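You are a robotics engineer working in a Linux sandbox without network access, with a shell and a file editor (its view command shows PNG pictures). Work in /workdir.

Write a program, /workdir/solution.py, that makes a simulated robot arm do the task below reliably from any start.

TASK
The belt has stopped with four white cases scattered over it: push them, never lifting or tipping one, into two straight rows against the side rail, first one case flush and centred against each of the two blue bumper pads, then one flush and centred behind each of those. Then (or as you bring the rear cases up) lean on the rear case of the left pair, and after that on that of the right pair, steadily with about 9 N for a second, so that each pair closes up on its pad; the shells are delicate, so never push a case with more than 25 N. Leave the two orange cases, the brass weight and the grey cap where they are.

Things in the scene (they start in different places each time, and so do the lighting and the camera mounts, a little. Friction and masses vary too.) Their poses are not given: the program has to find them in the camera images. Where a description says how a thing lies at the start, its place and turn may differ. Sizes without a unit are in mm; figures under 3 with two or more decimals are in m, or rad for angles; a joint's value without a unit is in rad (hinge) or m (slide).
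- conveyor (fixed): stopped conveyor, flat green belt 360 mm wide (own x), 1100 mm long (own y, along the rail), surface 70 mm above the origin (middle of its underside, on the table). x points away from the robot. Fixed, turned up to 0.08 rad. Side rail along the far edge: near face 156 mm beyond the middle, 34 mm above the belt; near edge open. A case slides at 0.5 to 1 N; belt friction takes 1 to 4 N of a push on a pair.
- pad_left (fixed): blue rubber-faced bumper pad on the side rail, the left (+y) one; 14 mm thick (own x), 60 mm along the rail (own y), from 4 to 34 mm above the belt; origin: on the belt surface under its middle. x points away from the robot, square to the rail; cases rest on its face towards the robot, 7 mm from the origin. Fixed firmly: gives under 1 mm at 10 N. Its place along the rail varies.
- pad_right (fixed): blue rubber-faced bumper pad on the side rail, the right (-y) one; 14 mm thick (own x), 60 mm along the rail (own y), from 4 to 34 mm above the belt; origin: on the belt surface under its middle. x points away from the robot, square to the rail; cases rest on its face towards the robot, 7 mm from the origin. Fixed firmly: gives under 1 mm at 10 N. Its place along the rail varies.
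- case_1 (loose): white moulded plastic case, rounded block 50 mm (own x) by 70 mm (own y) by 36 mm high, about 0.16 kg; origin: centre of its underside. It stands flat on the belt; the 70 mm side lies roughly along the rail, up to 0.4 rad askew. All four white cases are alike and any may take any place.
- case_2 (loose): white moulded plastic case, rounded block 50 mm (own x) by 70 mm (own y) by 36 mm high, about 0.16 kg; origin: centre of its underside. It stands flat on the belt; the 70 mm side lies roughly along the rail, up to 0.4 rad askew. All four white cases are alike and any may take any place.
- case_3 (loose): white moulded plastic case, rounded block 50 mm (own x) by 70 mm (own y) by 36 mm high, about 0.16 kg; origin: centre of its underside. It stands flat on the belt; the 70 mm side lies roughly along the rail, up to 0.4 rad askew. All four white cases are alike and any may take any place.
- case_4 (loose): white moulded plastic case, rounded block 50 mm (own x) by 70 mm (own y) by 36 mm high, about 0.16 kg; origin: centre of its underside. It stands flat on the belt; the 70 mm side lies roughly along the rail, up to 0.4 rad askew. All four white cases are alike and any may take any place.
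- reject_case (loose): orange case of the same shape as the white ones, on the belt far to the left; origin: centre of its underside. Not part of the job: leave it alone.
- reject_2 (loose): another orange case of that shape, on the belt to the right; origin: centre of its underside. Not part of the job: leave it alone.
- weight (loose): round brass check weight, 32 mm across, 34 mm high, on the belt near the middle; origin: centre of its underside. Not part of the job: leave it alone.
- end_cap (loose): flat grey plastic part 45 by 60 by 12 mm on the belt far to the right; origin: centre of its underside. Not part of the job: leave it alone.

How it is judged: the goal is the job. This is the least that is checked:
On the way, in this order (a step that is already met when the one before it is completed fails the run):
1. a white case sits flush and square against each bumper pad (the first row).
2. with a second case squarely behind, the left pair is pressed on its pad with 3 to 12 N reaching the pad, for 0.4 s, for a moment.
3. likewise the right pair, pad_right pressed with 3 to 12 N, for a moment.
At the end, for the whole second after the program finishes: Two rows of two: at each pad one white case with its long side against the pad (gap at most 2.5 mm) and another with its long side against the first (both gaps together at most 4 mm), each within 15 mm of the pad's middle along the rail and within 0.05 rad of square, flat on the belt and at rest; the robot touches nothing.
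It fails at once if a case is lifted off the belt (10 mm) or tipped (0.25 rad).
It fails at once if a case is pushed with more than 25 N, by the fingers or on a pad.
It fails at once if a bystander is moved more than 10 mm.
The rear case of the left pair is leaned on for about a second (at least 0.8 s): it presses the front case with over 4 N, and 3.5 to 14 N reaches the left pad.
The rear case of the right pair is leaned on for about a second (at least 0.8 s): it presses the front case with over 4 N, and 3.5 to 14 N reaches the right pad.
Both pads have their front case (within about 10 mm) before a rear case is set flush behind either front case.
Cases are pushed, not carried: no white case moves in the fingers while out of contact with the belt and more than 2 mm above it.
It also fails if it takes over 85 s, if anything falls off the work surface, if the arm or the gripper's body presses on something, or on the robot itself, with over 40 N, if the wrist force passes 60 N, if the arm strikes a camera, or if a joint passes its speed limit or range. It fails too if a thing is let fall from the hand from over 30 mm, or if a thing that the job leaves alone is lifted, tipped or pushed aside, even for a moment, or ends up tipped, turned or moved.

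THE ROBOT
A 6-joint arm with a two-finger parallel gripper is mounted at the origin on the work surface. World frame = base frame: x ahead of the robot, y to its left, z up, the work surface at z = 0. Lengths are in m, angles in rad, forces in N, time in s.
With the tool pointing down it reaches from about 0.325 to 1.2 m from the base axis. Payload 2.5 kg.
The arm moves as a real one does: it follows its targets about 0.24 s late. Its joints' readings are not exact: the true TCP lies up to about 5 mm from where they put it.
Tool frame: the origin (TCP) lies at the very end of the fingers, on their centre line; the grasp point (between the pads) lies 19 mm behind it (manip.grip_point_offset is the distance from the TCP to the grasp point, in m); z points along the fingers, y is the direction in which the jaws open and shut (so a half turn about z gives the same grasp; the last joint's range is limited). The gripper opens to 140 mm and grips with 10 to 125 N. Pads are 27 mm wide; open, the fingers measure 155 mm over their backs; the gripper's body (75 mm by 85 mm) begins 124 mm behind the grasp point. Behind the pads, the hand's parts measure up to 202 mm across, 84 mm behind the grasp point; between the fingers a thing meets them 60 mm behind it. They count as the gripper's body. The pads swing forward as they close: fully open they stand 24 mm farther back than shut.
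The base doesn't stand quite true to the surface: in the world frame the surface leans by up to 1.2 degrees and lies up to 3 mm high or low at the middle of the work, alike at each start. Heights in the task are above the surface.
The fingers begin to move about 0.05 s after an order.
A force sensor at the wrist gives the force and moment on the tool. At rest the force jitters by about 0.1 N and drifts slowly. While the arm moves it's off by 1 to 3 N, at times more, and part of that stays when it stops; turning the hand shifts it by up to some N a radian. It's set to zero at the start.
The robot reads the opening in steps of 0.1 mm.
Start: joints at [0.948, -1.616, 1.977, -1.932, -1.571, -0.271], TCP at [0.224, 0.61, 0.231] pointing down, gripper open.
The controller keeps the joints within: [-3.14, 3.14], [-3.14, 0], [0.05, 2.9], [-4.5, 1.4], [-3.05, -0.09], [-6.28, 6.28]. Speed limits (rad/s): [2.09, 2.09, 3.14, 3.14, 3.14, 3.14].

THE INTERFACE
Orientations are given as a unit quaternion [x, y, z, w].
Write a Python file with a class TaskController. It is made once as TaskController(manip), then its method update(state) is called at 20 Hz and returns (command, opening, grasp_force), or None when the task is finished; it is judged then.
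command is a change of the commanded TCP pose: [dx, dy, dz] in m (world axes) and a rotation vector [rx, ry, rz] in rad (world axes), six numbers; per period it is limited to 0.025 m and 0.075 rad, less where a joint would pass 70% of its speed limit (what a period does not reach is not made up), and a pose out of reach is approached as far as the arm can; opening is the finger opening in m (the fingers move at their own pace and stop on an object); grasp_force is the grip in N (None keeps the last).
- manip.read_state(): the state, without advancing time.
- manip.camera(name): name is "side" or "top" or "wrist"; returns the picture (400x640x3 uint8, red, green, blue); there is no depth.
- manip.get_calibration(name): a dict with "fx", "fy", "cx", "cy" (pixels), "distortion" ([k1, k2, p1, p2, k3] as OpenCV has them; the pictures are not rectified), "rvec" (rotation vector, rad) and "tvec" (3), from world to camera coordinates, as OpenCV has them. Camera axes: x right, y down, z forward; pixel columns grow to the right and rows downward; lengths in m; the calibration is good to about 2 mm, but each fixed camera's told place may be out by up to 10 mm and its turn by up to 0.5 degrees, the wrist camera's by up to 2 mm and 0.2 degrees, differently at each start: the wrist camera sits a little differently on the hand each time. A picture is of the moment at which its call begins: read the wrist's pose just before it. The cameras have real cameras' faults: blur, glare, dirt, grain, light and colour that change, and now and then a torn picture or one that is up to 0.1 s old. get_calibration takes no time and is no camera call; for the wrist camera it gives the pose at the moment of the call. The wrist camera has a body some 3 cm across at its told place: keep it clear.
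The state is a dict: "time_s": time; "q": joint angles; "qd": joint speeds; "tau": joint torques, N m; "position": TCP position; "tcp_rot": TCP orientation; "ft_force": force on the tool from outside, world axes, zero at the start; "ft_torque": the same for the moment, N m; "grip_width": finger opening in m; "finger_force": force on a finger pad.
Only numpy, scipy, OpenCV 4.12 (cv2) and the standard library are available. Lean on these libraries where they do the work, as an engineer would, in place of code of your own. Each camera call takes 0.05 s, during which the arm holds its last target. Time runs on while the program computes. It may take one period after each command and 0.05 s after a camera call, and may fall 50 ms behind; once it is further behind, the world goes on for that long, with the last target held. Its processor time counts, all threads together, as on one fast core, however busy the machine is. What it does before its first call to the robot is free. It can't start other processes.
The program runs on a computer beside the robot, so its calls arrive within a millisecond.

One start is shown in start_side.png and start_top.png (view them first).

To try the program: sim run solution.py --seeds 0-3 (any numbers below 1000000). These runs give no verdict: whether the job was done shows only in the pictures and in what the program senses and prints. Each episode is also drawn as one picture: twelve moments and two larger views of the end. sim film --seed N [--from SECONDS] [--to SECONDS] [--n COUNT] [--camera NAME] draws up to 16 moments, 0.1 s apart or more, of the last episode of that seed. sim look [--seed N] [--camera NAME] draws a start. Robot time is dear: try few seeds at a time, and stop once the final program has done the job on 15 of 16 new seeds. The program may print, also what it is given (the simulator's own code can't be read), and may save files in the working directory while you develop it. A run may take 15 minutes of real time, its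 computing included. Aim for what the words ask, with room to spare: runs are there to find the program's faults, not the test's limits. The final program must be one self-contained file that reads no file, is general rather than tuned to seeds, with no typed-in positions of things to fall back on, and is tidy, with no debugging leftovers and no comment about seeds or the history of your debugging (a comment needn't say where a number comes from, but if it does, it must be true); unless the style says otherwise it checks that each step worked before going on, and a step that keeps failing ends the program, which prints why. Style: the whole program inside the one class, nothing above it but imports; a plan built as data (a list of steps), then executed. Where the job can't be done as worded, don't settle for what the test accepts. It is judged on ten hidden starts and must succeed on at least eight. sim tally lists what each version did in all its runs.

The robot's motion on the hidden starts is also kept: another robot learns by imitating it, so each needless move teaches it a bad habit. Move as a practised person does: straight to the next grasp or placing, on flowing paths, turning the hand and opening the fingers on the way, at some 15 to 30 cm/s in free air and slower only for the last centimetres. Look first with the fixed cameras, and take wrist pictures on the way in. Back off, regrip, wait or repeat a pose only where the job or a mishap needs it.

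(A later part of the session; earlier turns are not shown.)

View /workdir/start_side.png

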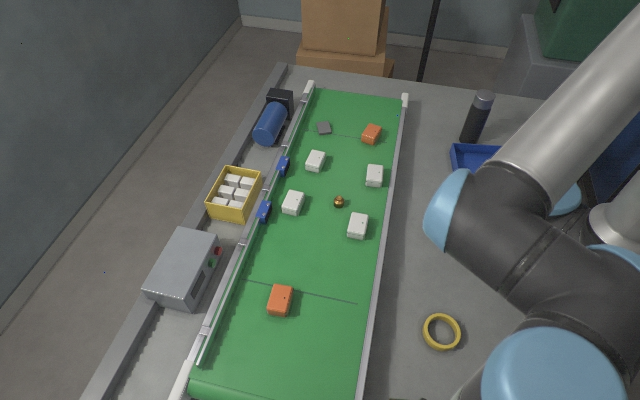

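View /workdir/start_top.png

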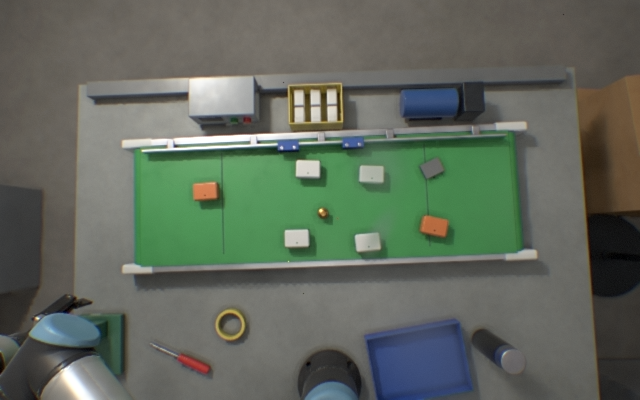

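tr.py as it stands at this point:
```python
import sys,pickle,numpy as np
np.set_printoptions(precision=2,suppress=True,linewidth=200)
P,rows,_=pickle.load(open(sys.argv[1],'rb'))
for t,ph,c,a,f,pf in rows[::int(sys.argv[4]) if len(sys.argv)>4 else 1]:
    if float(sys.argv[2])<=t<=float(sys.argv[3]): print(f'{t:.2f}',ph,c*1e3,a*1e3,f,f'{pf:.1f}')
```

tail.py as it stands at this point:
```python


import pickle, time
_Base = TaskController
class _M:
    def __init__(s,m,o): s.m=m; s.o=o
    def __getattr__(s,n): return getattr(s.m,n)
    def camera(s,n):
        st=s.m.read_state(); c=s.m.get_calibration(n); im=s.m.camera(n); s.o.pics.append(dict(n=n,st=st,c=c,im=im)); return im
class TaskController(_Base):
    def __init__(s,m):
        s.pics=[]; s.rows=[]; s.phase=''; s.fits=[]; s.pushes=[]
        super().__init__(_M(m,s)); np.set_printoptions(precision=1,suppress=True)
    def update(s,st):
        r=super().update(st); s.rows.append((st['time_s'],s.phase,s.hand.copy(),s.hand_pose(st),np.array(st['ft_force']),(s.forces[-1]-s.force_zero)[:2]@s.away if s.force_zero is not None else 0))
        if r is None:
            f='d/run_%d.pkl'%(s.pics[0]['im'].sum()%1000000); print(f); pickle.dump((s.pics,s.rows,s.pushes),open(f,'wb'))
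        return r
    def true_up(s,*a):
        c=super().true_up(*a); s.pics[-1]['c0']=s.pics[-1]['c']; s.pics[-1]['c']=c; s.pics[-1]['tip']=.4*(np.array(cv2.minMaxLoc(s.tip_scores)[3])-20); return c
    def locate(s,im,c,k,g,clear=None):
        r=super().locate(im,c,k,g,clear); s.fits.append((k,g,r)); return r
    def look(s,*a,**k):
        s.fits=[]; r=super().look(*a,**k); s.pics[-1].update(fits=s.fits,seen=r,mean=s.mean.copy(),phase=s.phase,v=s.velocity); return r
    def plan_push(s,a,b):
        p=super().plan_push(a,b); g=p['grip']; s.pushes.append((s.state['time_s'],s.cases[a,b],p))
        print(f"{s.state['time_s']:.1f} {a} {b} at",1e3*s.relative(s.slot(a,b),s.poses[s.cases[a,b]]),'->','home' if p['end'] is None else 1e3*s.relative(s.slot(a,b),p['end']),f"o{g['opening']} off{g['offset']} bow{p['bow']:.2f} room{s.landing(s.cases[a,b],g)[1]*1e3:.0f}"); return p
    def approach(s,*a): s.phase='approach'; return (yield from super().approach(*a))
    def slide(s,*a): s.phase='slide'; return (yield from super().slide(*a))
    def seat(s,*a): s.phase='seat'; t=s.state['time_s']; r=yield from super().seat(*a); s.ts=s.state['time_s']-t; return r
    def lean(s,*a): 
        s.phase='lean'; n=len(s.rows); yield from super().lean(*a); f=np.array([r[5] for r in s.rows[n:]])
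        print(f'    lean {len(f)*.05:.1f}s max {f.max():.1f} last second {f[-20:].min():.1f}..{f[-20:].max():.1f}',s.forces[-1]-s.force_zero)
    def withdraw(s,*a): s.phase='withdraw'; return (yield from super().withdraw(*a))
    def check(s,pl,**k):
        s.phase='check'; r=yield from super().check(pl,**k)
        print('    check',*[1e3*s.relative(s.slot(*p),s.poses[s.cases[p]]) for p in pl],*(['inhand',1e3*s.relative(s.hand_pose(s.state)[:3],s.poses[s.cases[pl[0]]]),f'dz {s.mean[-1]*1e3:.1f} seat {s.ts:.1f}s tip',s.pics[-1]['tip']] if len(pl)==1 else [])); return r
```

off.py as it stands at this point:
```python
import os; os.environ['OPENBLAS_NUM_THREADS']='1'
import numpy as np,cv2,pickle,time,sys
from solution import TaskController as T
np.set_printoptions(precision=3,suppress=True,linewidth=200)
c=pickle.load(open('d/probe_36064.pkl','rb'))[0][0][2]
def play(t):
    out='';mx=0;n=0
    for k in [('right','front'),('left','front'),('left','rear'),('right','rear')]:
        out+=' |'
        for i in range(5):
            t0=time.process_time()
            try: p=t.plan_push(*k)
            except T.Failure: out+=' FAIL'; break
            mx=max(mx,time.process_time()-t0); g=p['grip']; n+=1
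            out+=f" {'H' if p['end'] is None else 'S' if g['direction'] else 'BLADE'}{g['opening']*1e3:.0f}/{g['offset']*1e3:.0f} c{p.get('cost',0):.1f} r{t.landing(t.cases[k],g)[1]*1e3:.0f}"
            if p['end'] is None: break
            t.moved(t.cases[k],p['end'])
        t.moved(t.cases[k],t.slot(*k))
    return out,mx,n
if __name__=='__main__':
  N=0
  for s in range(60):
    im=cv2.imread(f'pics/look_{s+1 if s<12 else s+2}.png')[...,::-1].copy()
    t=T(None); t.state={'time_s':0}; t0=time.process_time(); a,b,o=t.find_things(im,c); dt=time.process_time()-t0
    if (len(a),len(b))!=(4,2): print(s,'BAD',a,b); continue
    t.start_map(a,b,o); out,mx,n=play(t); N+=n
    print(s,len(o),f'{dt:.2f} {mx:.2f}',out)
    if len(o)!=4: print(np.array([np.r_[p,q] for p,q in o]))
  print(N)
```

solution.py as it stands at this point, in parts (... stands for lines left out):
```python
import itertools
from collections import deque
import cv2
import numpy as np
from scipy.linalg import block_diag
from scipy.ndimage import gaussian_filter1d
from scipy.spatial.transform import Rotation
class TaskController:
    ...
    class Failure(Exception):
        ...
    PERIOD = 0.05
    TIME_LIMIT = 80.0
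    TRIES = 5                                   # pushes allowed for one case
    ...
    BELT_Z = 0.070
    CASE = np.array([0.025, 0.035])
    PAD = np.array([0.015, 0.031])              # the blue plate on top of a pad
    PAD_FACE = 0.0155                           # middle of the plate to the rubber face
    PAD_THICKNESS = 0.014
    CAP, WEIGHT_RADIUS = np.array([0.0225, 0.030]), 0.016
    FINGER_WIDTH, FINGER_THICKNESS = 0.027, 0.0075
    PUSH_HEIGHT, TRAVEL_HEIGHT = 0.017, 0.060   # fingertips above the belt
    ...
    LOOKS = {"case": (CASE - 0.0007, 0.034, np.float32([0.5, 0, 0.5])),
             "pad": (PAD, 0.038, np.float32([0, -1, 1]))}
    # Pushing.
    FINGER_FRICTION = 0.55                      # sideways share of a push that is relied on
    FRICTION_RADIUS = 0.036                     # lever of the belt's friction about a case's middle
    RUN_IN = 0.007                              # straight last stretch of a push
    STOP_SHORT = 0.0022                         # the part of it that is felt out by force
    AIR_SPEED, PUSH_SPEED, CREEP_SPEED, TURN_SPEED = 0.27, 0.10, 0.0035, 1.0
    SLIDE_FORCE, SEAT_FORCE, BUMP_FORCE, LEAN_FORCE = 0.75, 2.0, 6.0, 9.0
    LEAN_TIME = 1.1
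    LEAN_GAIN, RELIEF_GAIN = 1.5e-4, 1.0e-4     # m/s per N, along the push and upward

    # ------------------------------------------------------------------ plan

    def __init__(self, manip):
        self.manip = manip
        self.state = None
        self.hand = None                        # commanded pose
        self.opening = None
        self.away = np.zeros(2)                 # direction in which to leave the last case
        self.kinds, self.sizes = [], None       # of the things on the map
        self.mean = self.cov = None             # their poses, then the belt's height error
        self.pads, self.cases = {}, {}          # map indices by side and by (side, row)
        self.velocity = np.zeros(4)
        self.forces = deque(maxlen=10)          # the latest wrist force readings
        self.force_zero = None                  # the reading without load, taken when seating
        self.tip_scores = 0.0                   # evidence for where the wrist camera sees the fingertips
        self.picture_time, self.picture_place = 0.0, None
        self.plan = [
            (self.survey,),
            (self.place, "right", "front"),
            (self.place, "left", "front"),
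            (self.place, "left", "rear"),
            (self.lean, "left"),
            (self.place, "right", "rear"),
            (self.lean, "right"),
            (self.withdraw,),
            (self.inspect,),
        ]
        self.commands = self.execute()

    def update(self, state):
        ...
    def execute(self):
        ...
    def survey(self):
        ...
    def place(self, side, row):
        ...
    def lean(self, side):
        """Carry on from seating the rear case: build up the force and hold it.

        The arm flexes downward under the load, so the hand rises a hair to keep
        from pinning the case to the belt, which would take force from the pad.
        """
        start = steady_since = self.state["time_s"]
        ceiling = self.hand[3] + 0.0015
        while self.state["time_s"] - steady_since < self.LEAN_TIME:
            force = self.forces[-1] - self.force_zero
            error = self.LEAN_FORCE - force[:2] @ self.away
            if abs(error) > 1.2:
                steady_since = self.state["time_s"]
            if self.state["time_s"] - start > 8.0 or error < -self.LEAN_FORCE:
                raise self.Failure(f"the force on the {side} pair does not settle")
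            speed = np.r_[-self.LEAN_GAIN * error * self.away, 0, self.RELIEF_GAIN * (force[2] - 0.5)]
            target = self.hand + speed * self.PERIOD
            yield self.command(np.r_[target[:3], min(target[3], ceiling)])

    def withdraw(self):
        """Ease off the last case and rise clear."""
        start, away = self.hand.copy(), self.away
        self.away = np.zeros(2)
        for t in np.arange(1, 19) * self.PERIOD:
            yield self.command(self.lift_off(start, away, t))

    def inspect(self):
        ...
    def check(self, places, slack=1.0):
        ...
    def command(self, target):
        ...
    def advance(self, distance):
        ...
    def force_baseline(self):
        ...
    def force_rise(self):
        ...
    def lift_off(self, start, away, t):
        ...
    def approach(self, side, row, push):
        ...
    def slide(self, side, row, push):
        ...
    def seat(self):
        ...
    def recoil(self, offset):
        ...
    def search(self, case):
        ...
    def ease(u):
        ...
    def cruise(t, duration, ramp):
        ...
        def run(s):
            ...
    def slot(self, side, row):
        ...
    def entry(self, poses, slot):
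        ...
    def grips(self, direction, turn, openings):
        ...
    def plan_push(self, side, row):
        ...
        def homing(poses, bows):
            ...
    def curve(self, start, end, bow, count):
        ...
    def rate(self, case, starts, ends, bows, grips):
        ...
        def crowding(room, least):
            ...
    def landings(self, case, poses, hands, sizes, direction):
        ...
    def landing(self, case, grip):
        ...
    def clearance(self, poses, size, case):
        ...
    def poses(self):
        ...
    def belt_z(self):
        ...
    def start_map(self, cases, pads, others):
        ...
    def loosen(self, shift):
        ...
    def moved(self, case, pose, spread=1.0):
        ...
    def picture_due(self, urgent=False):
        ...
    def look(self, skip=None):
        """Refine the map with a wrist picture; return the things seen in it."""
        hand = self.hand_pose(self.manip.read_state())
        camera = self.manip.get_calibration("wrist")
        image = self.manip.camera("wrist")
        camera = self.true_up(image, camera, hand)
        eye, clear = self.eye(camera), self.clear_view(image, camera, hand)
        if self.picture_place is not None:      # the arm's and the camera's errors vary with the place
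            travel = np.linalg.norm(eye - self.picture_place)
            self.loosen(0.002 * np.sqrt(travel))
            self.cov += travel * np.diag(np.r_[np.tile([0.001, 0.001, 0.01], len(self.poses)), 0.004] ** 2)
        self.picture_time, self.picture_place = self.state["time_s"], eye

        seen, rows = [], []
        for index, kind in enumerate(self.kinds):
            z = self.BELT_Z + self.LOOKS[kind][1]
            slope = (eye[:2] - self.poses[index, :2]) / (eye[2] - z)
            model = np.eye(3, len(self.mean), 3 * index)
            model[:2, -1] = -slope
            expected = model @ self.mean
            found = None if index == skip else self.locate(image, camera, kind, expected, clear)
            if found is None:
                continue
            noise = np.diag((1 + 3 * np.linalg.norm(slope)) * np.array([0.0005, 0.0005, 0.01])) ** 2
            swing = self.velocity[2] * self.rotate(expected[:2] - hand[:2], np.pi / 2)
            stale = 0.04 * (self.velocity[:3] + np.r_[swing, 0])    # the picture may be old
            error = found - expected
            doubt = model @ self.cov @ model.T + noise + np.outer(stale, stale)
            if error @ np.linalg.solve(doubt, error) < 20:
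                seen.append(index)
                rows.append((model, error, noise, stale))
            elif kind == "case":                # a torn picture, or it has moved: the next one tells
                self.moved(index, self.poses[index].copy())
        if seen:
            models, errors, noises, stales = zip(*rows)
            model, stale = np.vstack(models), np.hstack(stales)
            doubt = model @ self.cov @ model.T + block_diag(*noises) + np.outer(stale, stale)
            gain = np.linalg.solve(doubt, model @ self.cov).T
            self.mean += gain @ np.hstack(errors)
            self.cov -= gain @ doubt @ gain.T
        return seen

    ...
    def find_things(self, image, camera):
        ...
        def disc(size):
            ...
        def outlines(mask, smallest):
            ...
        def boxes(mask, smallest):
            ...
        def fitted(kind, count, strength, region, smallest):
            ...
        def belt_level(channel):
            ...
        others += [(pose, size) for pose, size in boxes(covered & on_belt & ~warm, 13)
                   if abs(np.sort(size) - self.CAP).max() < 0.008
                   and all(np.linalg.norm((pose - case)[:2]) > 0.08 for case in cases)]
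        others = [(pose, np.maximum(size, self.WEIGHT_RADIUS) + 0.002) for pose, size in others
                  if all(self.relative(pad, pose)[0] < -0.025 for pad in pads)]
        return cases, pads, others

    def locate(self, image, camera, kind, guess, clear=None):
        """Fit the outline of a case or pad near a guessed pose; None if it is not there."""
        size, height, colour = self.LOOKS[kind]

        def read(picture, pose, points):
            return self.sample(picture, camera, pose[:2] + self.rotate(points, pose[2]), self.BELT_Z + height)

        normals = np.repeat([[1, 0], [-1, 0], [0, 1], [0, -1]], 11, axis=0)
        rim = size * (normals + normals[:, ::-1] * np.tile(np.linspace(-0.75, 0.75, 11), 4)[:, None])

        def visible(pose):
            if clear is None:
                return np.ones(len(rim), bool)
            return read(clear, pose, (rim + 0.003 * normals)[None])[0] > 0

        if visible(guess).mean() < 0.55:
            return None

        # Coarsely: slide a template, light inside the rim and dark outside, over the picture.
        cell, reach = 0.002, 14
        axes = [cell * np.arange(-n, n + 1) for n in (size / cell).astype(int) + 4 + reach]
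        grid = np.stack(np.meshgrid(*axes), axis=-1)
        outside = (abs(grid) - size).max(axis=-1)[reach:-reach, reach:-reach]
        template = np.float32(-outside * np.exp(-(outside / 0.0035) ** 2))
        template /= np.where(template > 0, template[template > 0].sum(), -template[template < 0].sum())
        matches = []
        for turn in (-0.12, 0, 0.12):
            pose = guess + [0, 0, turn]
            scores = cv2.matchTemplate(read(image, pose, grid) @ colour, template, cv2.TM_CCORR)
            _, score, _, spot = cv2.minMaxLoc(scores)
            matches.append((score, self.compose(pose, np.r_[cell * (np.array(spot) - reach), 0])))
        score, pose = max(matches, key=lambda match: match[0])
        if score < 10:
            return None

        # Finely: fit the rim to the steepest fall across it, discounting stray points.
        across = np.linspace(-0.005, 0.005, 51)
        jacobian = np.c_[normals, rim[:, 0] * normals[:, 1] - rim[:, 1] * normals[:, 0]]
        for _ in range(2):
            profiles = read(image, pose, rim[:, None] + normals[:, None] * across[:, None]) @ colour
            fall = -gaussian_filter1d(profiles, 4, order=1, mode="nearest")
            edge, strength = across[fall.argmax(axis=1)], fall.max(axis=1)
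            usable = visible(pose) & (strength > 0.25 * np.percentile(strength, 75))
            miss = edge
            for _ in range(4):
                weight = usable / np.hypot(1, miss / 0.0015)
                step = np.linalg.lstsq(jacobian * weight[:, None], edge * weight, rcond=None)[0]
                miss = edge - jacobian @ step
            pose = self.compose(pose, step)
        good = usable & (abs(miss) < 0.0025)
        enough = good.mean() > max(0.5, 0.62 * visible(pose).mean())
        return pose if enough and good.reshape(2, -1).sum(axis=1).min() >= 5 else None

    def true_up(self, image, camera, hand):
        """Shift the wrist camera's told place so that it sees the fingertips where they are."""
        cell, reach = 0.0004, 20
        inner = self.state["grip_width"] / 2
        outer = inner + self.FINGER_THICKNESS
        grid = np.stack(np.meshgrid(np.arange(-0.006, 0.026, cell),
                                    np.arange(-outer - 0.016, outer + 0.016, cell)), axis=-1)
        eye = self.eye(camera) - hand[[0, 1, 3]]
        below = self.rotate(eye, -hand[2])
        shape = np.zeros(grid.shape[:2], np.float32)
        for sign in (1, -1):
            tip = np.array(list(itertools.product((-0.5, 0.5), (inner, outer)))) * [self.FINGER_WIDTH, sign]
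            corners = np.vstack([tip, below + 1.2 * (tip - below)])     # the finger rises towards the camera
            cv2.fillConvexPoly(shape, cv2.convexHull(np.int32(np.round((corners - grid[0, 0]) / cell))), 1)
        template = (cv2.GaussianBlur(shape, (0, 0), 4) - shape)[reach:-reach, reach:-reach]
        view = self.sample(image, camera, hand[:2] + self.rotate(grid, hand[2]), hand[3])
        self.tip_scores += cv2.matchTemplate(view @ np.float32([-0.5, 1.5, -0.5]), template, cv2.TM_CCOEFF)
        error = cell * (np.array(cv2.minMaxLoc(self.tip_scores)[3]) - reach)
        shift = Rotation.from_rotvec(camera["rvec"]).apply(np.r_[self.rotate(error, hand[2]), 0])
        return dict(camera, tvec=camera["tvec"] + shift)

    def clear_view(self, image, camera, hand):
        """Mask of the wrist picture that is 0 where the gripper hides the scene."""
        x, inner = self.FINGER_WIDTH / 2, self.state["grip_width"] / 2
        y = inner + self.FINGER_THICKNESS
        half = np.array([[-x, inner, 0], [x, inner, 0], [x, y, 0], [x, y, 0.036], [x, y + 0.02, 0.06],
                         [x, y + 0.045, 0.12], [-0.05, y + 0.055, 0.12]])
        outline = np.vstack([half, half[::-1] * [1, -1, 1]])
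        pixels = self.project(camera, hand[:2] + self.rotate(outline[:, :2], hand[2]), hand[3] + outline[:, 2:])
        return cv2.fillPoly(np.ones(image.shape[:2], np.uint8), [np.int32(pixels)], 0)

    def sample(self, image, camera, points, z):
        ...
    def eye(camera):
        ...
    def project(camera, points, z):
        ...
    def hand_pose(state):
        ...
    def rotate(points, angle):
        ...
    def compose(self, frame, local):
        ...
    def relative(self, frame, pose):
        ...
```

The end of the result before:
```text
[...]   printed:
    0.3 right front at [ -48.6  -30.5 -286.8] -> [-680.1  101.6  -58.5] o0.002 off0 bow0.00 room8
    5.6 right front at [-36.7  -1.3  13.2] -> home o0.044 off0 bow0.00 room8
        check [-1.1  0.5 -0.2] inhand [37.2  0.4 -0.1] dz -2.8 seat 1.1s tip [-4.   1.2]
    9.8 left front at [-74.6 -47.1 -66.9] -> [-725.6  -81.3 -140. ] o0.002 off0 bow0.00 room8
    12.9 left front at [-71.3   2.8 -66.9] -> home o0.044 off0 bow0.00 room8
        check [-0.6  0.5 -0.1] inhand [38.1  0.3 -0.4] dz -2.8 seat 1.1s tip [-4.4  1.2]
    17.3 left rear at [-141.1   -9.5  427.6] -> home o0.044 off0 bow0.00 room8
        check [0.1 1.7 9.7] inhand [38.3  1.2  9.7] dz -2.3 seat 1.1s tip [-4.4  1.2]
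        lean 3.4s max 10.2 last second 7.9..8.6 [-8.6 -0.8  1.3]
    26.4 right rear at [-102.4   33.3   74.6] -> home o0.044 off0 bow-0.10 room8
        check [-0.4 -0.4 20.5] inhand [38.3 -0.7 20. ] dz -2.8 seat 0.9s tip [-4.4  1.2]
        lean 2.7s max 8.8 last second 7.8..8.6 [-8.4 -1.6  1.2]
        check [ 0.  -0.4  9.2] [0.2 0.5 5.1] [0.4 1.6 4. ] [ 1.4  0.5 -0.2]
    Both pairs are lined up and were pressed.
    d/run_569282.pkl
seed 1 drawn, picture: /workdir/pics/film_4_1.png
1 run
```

```bash
cd /workdir; python3 tr.py d/run_569282.pkl 22.5 26.8 2
```

View /workdir/pics/film_4_1.png

```text
22.57 seat [558.95 131.33  73.19  84.63] [557.91 131.26  73.23  84.63] [-5.66  0.08  0.98] 0.7
22.68 seat [559.3  131.36  73.19  84.63] [558.26 131.29  73.21  84.63] [-5.46 -0.24  1.06] 0.5
22.77 seat [559.65 131.39  73.19  84.63] [558.62 131.31  73.2   84.63] [-5.3  -0.15  0.9 ] 0.4
22.88 seat [560.   131.41  73.19  84.63] [558.97 131.34  73.2   84.63] [-5.43 -0.12  1.06] 0.5
22.98 seat [559.47 131.37  73.19  84.63] [559.17 131.36  73.2   84.59] [-10.41  -0.62   5.28] 5.7
23.12 lean [559.46 131.37  73.19  84.71] [559.25 131.37  73.22  84.57] [-14.83  -0.88   9.81] 10.2
23.23 lean [559.47 131.37  73.19  84.77] [559.22 131.37  73.22  84.59] [-12.4   -0.8    7.29] 7.7
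23.32 lean [559.51 131.38  73.19  84.82] [559.19 131.36  73.2   84.61] [-10.96  -0.78   5.  ] 6.3
23.43 lean [559.56 131.38  73.19  84.84] [559.18 131.36  73.19  84.63] [-9.79 -0.58  3.82] 5.1
23.52 lean [559.63 131.38  73.19  84.86] [559.17 131.36  73.19  84.64] [-9.32 -0.67  3.08] 4.6
23.62 lean [559.69 131.39  73.19  84.87] [559.18 131.37  73.18  84.65] [-9.31 -0.84  2.99] 4.6
23.73 lean [559.75 131.39  73.19  84.89] [559.19 131.38  73.2   84.65] [-9.95 -0.64  2.89] 5.3
23.82 lean [559.81 131.4   73.19  84.91] [559.2  131.38  73.2   84.65] [-10.09  -0.87   3.51] 5.4
23.93 lean [559.85 131.4   73.19  84.93] [559.21 131.39  73.21  84.65] [-11.2   -0.73   3.94] 6.5
24.02 lean [559.88 131.4   73.19  84.96] [559.23 131.39  73.2   84.65] [-11.59  -0.66   4.25] 6.9
24.12 lean [559.9  131.4   73.19  84.99] [559.24 131.39  73.2   84.65] [-12.    -1.     4.61] 7.3
24.23 lean [559.93 131.41  73.19  85.02] [559.24 131.4   73.21  84.66] [-12.22  -0.76   4.43] 7.5
24.32 lean [559.95 131.41  73.19  85.05] [559.25 131.4   73.2   84.67] [-12.21  -0.51   4.35] 7.5
24.43 lean [559.97 131.41  73.19  85.08] [559.25 131.4   73.2   84.67] [-12.09  -0.94   3.65] 7.4
24.52 lean [559.99 131.41  73.19  85.1 ] [559.25 131.41  73.2   84.68] [-12.01  -0.81   3.3 ] 7.3
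24.62 lean [560.01 131.41  73.19  85.11] [559.25 131.41  73.2   84.69] [-12.3   -0.59   3.05] 7.6
24.73 lean [560.04 131.41  73.19  85.13] [559.26 131.42  73.2   84.69] [-12.11  -0.76   3.2 ] 7.4
24.82 lean [560.06 131.42  73.19  85.15] [559.26 131.42  73.2   84.69] [-12.14  -0.72   2.87] 7.5
24.93 lean [560.08 131.42  73.19  85.16] [559.26 131.42  73.2   84.7 ] [-12.54  -0.71   2.74] 7.9
25.02 lean [560.1  131.42  73.19  85.17] [559.27 131.42  73.19  84.7 ] [-12.35  -0.75   3.01] 7.7
25.12 lean [560.12 131.42  73.19  85.19] [559.27 131.43  73.2   84.7 ] [-12.78  -0.83   2.69] 8.1
25.23 lean [560.13 131.42  73.19  85.2 ] [559.27 131.43  73.2   84.71] [-12.84  -1.     2.78] 8.2
25.32 lean [560.15 131.42  73.19  85.21] [559.28 131.43  73.2   84.71] [-12.36  -0.98   2.66] 7.7
25.43 lean [560.16 131.42  73.19  85.23] [559.28 131.43  73.2   84.71] [-12.86  -0.67   2.73] 8.2
25.52 lean [560.17 131.42  73.19  85.24] [559.28 131.44  73.2   84.72] [-12.76  -0.82   2.59] 8.1
25.62 lean [560.19 131.43  73.19  85.25] [559.28 131.43  73.19  84.72] [-12.82  -0.97   2.43] 8.2
25.73 lean [560.2  131.43  73.19  85.26] [559.28 131.44  73.2   84.72] [-12.83  -0.72   2.57] 8.1
25.82 lean [560.21 131.43  73.19  85.27] [559.29 131.44  73.19  84.72] [-12.92  -1.07   2.44] 8.3
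25.93 lean [560.23 131.43  73.19  85.28] [559.29 131.44  73.2   84.72] [-12.55  -0.79   2.36] 7.9
26.02 lean [560.24 131.43  73.19  85.28] [559.29 131.44  73.2   84.73] [-13.03  -0.82   2.13] 8.4
26.12 lean [560.25 131.43  73.19  85.29] [559.29 131.44  73.2   84.73] [-12.91  -0.62   2.26] 8.2
26.23 lean [560.26 131.43  73.19  85.3 ] [559.29 131.44  73.2   84.73] [-13.25  -0.92   2.29] 8.6
26.32 lean [560.27 131.43  73.19  85.31] [559.3  131.44  73.2   84.73] [-12.96  -0.79   2.32] 8.3
26.43 approach [559.7  131.39  73.19  85.31] [559.3  131.44  73.2   84.73] [-13.33  -0.97   2.21] 0.0
26.52 approach [556.35 131.14  73.19  85.31] [559.29 131.44  73.19  84.74] [-12.85  -0.65   1.67] 0.0
26.62 approach [554.29 130.99  73.19  91.52] [559.09 131.36  73.15  84.88] [-5.77 -0.01 -0.94] 0.0
26.73 approach [554.29 130.99  73.19 106.5 ] [557.86 131.25  73.15  85.66] [-4.85 -0.25 -0.28] 0.0
```

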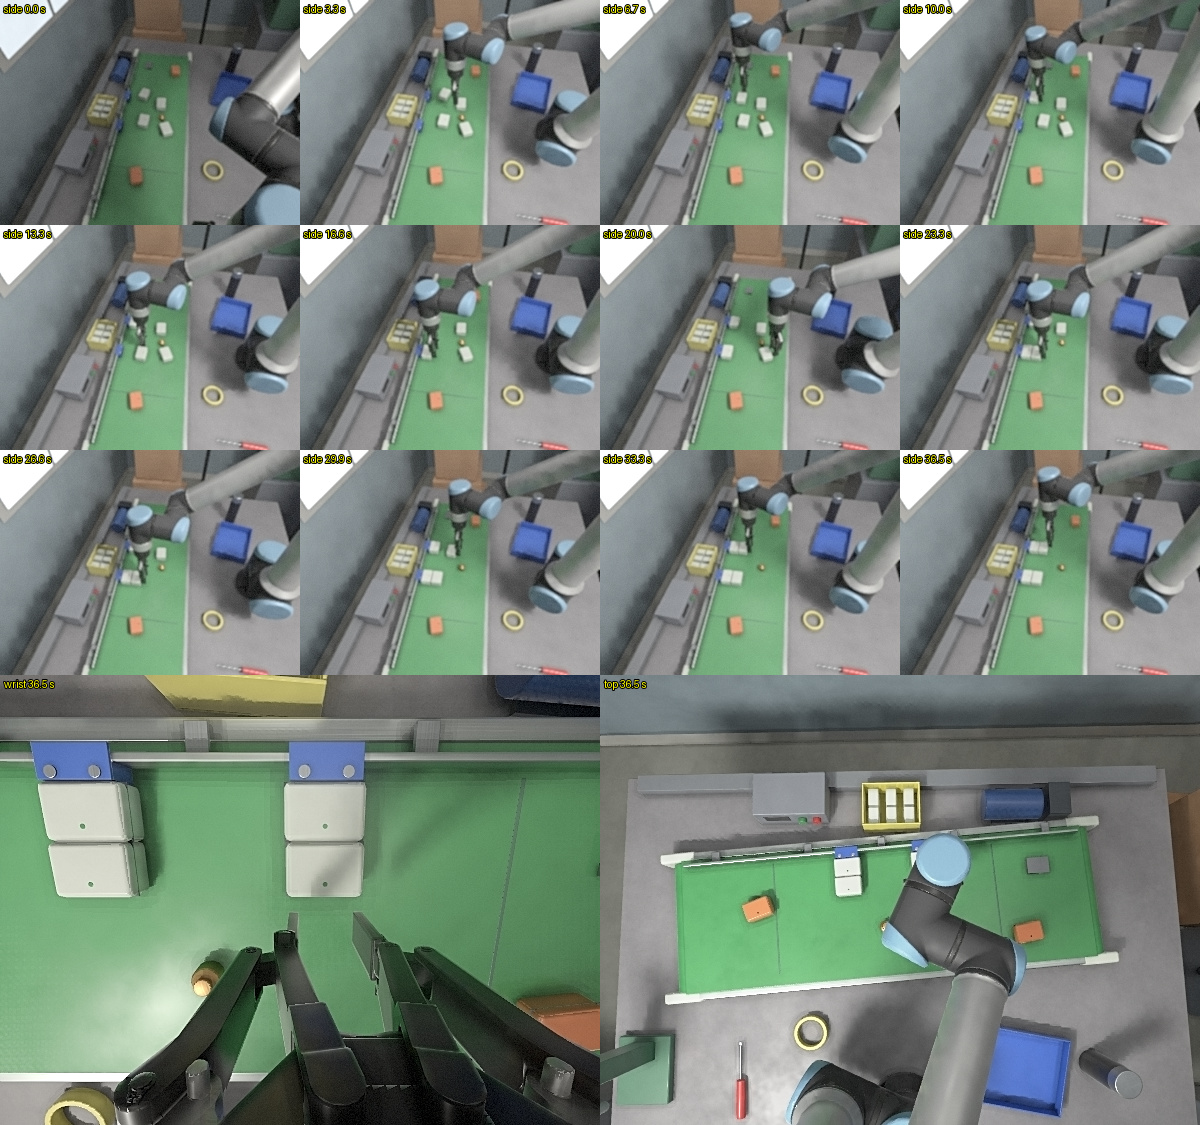

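```bash
cd /workdir; cat > ed.py <<'E'
class Ed:
    def __init__(s,f): s.f=f; s.s=open(f).read()
    def rep(s,a,b): assert s.s.count(a)==1,(s.s.count(a),a); s.s=s.s.replace(a,b)
    def between(s,a,b,n): i=s.s.index(a); j=s.s.index(b,i); s.s=s.s[:i]+n+s.s[j:]
    def save(s): open(s.f,'w').write(s.s)
E
python3 - <<'E'
from ed import Ed
e=Ed('solution.py')
e.between("    LEAN_TIME =","\n    # ------------------------------------------------------------------ plan",'''    LEAN_TIME, LEAN_DOWNFORCE = 1.0, 0.7
    FLEX = 1e-3 * np.array([[0.13, -0.105],     # hand's lead (ahead, up) per N of push (ahead, down)
                            [0.085, -0.095]])
''')
e.between("        start = steady_since","    def withdraw(",'''        def lead(force):
            ahead, up = self.FLEX @ force
            return np.r_[-ahead * self.away, 0, up]

        wanted = np.array([self.LEAN_FORCE, self.LEAN_DOWNFORCE])
        loaded = self.hand_pose(self.state) + lead(wanted)
        for target in np.linspace(self.hand, loaded, 5)[[1, 2, 3, 4, 4, 4, 4]]:
            yield self.command(target)
        start = steady_since = self.state["time_s"]
        while self.state["time_s"] - steady_since < self.LEAN_TIME:
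            force = np.mean(list(self.forces)[-2:], axis=0) - self.force_zero
            error = wanted - [force[:2] @ self.away, force[2]]
            if abs(error[0]) > 1.5:
                steady_since = self.state["time_s"]
            if self.state["time_s"] - start > 8.0 or error[0] < -self.LEAN_FORCE:
                raise self.Failure(f"the force on the {side} pair does not settle")
            target = self.hand + 1.3 * self.PERIOD * lead(error)
            yield self.command(np.r_[target[:3], min(target[3], loaded[3] + 0.001)])

''')
e.rep('''        camera = self.true_up(image, camera, hand)
''','''        if hand[3] > self.belt_z + self.TRAVEL_HEIGHT - 0.015:
            self.find_fingertips(image, camera, hand)
        # Shift the camera's told place so that it sees the fingertips where they are.
        shift = np.r_[self.rotate(self.tip_error, hand[2]), 0]
        camera = dict(camera, tvec=camera["tvec"] + Rotation.from_rotvec(camera["rvec"]).apply(shift))
''')
e.rep('''    def true_up(self, image, camera, hand):
        """Shift the wrist camera's told place so that it sees the fingertips where they are."""''','''    def find_fingertips(self, image, camera, hand):
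        """Measure how far from their true place the wrist camera shows the fingertips."""''')
e.between("        error = cell * (np.array(cv2.minMaxLoc(self.tip","    def clear_view","        self.tip_error = cell * (np.array(cv2.minMaxLoc(self.tip_scores)[3]) - reach)\n\n")
e.between("        self.tip_scores = 0.0","        self.picture_time, self.picture_place = 0.0",'''        self.tip_error = np.zeros(2)            # the wrist camera's error at the fingertips
        self.tip_scores = 0.0                   # the evidence for it, summed over pictures
''')
e.save()
e=Ed('tail.py')
e.between("    def true_up","    def locate(","    def clear_view(s,im,c,h):\n        s.pics[-1]['c0']=s.pics[-1]['c']; s.pics[-1]['c']=c; s.pics[-1]['tip']=s.tip_error*1e3; return super().clear_view(im,c,h)\n")
e.rep("1e3*s.relative(s.slot(a,b),p['end'])","1e3*p['end']")
e.save()
e=Ed('off.py'); e.rep("t.moved(t.cases[k],p['end'])","t.moved(t.cases[k],t.compose(t.slot(*k),p['end']))"); e.save()
E
cat solution.py tail.py > dev.py; sim run dev.py --seeds 9,11,13,56,59
```

```text
seed 9: ran (30.92 s, 0.07 s of it while the program computed)
  peaks (forces smoothed over 0.04 s; joint_speed as a share of its limit): {'wrist_N': 11.44, 'joint_speed': 0.26}
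  printed:
    0.3 right front at [-46.1  21.9 289.2] -> [-37.5  -6.9 289.2] o0.002 off0 bow0.00 room8
    5.3 right front at [-37.5  -6.9 289.2] -> home o0.044 off0 bow0.00 room8
        check [-0.9 -0.2  2.9] inhand [37.3 -0.5  3. ] dz -3.1 seat 1.0s tip [-2.8 -1.2]
    9.5 left front at [-53.9  10.7  68.1] -> home o0.044 off0 bow0.00 room8
        check [-1.   0.5 -0.7] inhand [37.2  0.3 -0.6] dz -2.5 seat 1.1s tip [-2.8 -1.2]
    14.3 left rear at [-147.4   13.8  417.4] -> home o0.044 off0 bow-0.05 room8
        check [-0.9  2.8  8.9] inhand [38.1  1.8  9.6] dz -3.0 seat 1.0s tip [-3.2 -1.2]
        lean 1.4s max 9.8 last second 8.4..9.8 [-9.4 -1.4  1.1]
    21.3 right rear at [-149.3    1.5  152.5] -> home o0.044 off0 bow0.00 room8
        check [-0.4 -0.5  5.4] inhand [38.3 -0.9  4.7] dz -2.4 seat 0.8s tip [-3.2 -1.2]
        lean 1.4s max 10.3 last second 9.3..10.3 [-9.6 -1.9  0.6]
        check [ 0.3 -0.4 11.3] [ 1.3  0.2 -3.2] [0.5 2.9 3.9] [ 1.4  0.5 -2.2]
    Stopped at 'inspect': the left rear case is not seen at its place
    d/run_687057.pkl
seed 11: ran (28.68 s, 0.08 s of it while the program computed)
  peaks (forces smoothed over 0.04 s; joint_speed as a share of its limit): {'wrist_N': 12.67, 'joint_speed': 0.33}
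  printed:
    0.3 right front at [-93.3 -32.7  88.7] -> home o0.012 off-0.016 bow0.00 room8
        check [-1.4 -2.1 -3.3] inhand [36.8 13.6 -4.3] dz -5.4 seat 1.0s tip [-4.4 -0.8]
    7.2 left front at [-56.3   2.5 385.1] -> home o0.044 off0 bow0.00 room8
        check [-0.7  1.5 -5.8] inhand [37.2  1.1 -6.1] dz -3.8 seat 1.2s tip [-4.4 -0.8]
    12.1 left rear at [-158.4   44.5  203.4] -> home o0.044 off0 bow-0.15 room8
        check [-1.   2.3  8.2] inhand [37.4  2.1  8.3] dz -4.6 seat 1.2s tip [-4.8 -0.8]
        lean 1.4s max 10.2 last second 9.3..10.2 [-9.7  0.4  1.5]
    19.6 right rear at [-128.     5.7  145.2] -> home o0.044 off0 bow0.00 room8
        check [-1.1  0.2  3. ] inhand [37.3  0.1  2.6] dz -4.5 seat 0.9s tip [-4.8 -0.8]
        lean 1.4s max 10.4 last second 9.0..10.4 [-9.7 -0.5  1.4]
        check [0.2 0.2 2.3] [ 0.3 -1.8  4.1] [-0.3  1.5  9.4] [1.3 1.4 2.9]
    Both pairs are lined up and were pressed.
    d/run_536064.pkl
seed 13: ran (32.0 s, 0.2 s of it while the program computed)
  peaks (forces smoothed over 0.04 s; joint_speed as a share of its limit): {'wrist_N': 13.86, 'joint_speed': 0.3}
  printed:
    0.3 right front at [-127.   -20.8 -127.2] -> home o0.044 off0 bow0.05 room6
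        check [-0.7 -0.7  4.5] inhand [38.  -1.1  3.9] dz -4.3 seat 0.8s tip [-3.2 -1.6]
    7.0 left front at [-102.5   41.5  256.3] -> [-89.8  -6.9 256.3] o0.002 off0 bow0.00 room8
    10.8 left front at [-89.8  -6.9 256.3] -> home o0.044 off0 bow0.00 room8
        check [-0.9  0.4 -4.9] inhand [38.3  0.3 -4.1] dz -5.3 seat 0.5s tip [-3.2 -1.6]
    15.0 left rear at [-140.6   21.    44.7] -> home o0.044 off0 bow-0.05 room8
        check [-0.8  1.2  3.1] inhand [38.7  0.6  3.5] dz -4.9 seat 0.9s tip [-3.2 -1.6]
        lean 1.4s max 9.6 last second 8.4..9.6 [-9.5 -0.2  1.4]
    21.8 right rear at [-176.    13.6  242.1] -> home o0.044 off0 bow-0.05 room8
        check [ 0.2 -0.1  1.4] inhand [39.   0.5  0.5] dz -2.3 seat 0.6s tip [-3.2 -1.6]
        lean 2.1s max 10.9 last second 9.4..10.4 [-9.7 -1.3  1.2]
        check [ 0.8 -0.1  0.6] [ 1.3 -0.4 -2.6] [0.6 0.8 1.6] [1.8 0.4 0. ]
    Both pairs are lined up and were pressed.
    d/run_904239.pkl
seed 56: ran (33.03 s, 0.08 s of it while the program computed)
  peaks (forces smoothed over 0.04 s; joint_speed as a share of its limit): {'wrist_N': 19.03, 'joint_speed': 0.3}
  printed:
    0.3 right front at [-62.5 -38.5 166.7] -> home o0.044 off0 bow0.15 room8
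        check [-1.  -0.8 -1.3] inhand [37.1 -1.  -1.8] dz -4.7 seat 1.1s tip [-1.6 -0.8]
    7.4 left front at [-91.4 -23.4 165.5] -> home o0.012 off0.008 bow0.00 room7
        check [ -1.4  -3.  -91.3] inhand [ 40.3 -10.9 -91.2] dz -3.7 seat 0.3s tip [-1.6 -0.8]
    The left front case needs another push: the left front case is 1.4 mm short, -3.0 mm aside, -0.09 rad askew
    12.1 left front at [ -1.4  -3.  -91.3] -> home o0.044 off0 bow0.00 room8
        check [-1.1 -2.5 10.7] inhand [37.1  0.7 10.8] dz -3.8 seat 1.0s tip [-1.6 -0.8]
    16.2 left rear at [-116.1   69.9 -211. ] -> home o0.044 off0 bow-0.25 room8
        check [-0.6  1.  17.7] inhand [37.5  1.1 17.7] dz -3.9 seat 1.1s tip [-1.6 -0.8]
        lean 1.4s max 9.8 last second 8.5..9.8 [-9.3 -1.7  1.1]
    23.3 right rear at [-131.1  -52.2  189.7] -> home o0.044 off0 bow0.15 room8
        check [-0.3 -0.1  2.4] inhand [37.8 -0.3  2.3] dz -3.9 seat 1.1s tip [-1.6 -0.8]
        lean 1.4s max 10.3 last second 8.9..10.3 [-9.6 -2.1  0.5]
        check [-0.3 -0.1  3. ] [ 0.5 -0.6 -0.4] [ 0.7  0.7 -1.6] [ 1.  -2.9  1.6]
    Both pairs are lined up and were pressed.
    d/run_678937.pkl
seed 59: ran (32.11 s, 0.06 s of it while the program computed)
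  peaks (forces smoothed over 0.04 s; joint_speed as a share of its limit): {'wrist_N': 11.95, 'joint_speed': 0.31}
  printed:
    0.3 right front at [ -98.4  -54.6 -340.3] -> [-90.  -10.7 -40.3] o0.002 off-0.008 bow0.00 room8
    5.8 right front at [-90.  -10.7 -40.3] -> home o0.044 off0 bow0.05 room8
        check [ 0.1  0.2 -7.6] inhand [38.7  0.1 -7.6] dz -5.6 seat 0.8s tip [-2.4  0.4]
    10.2 left front at [-109.6  -34.8  135.2] -> home o0.044 off0 bow0.10 room8
        check [ 0.3 -0.1 -2.6] inhand [38.8 -0.5 -2.7] dz -5.3 seat 0.9s tip [-2.4  0.4]
    15.4 left rear at [-178.8   43.2  219.8] -> home o0.044 off0 bow-0.15 room8
        check [ 0.2  1.7 -1.9] inhand [39.7  1.  -1.1] dz -5.9 seat 0.9s tip [-2.4  0.4]
        lean 1.4s max 10.1 last second 9.1..10.1 [-9.6 -0.7  1.3]
    22.8 right rear at [-172.7   -5.1 -205. ] -> home o0.044 off0 bow0.20 room8
        check [ 1.5 -1.1 -1.3] inhand [40.4 -1.  -4. ] dz -3.5 seat 0.6s tip [-2.4  0.4]
        lean 1.4s max 10.0 last second 8.8..10.0 [-9.7 -1.   1. ]
        check [ 1.8 -1.2  0.4] [3.3 0.3 5.9] [1.7 1.2 2.8] [3.3 0.2 6.6]
    Both pairs are lined up and were pressed.
    d/run_240491.pkl
seed 9 drawn, picture: /workdir/pics/film_9_9.png
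seed 11 drawn, picture: /workdir/pics/film_9_11.png
seed 13 drawn, picture: /workdir/pics/film_9_13.png
seed 56 drawn, picture: /workdir/pics/film_9_56.png
seed 59 drawn, picture: /workdir/pics/film_9_59.png
5 run
```

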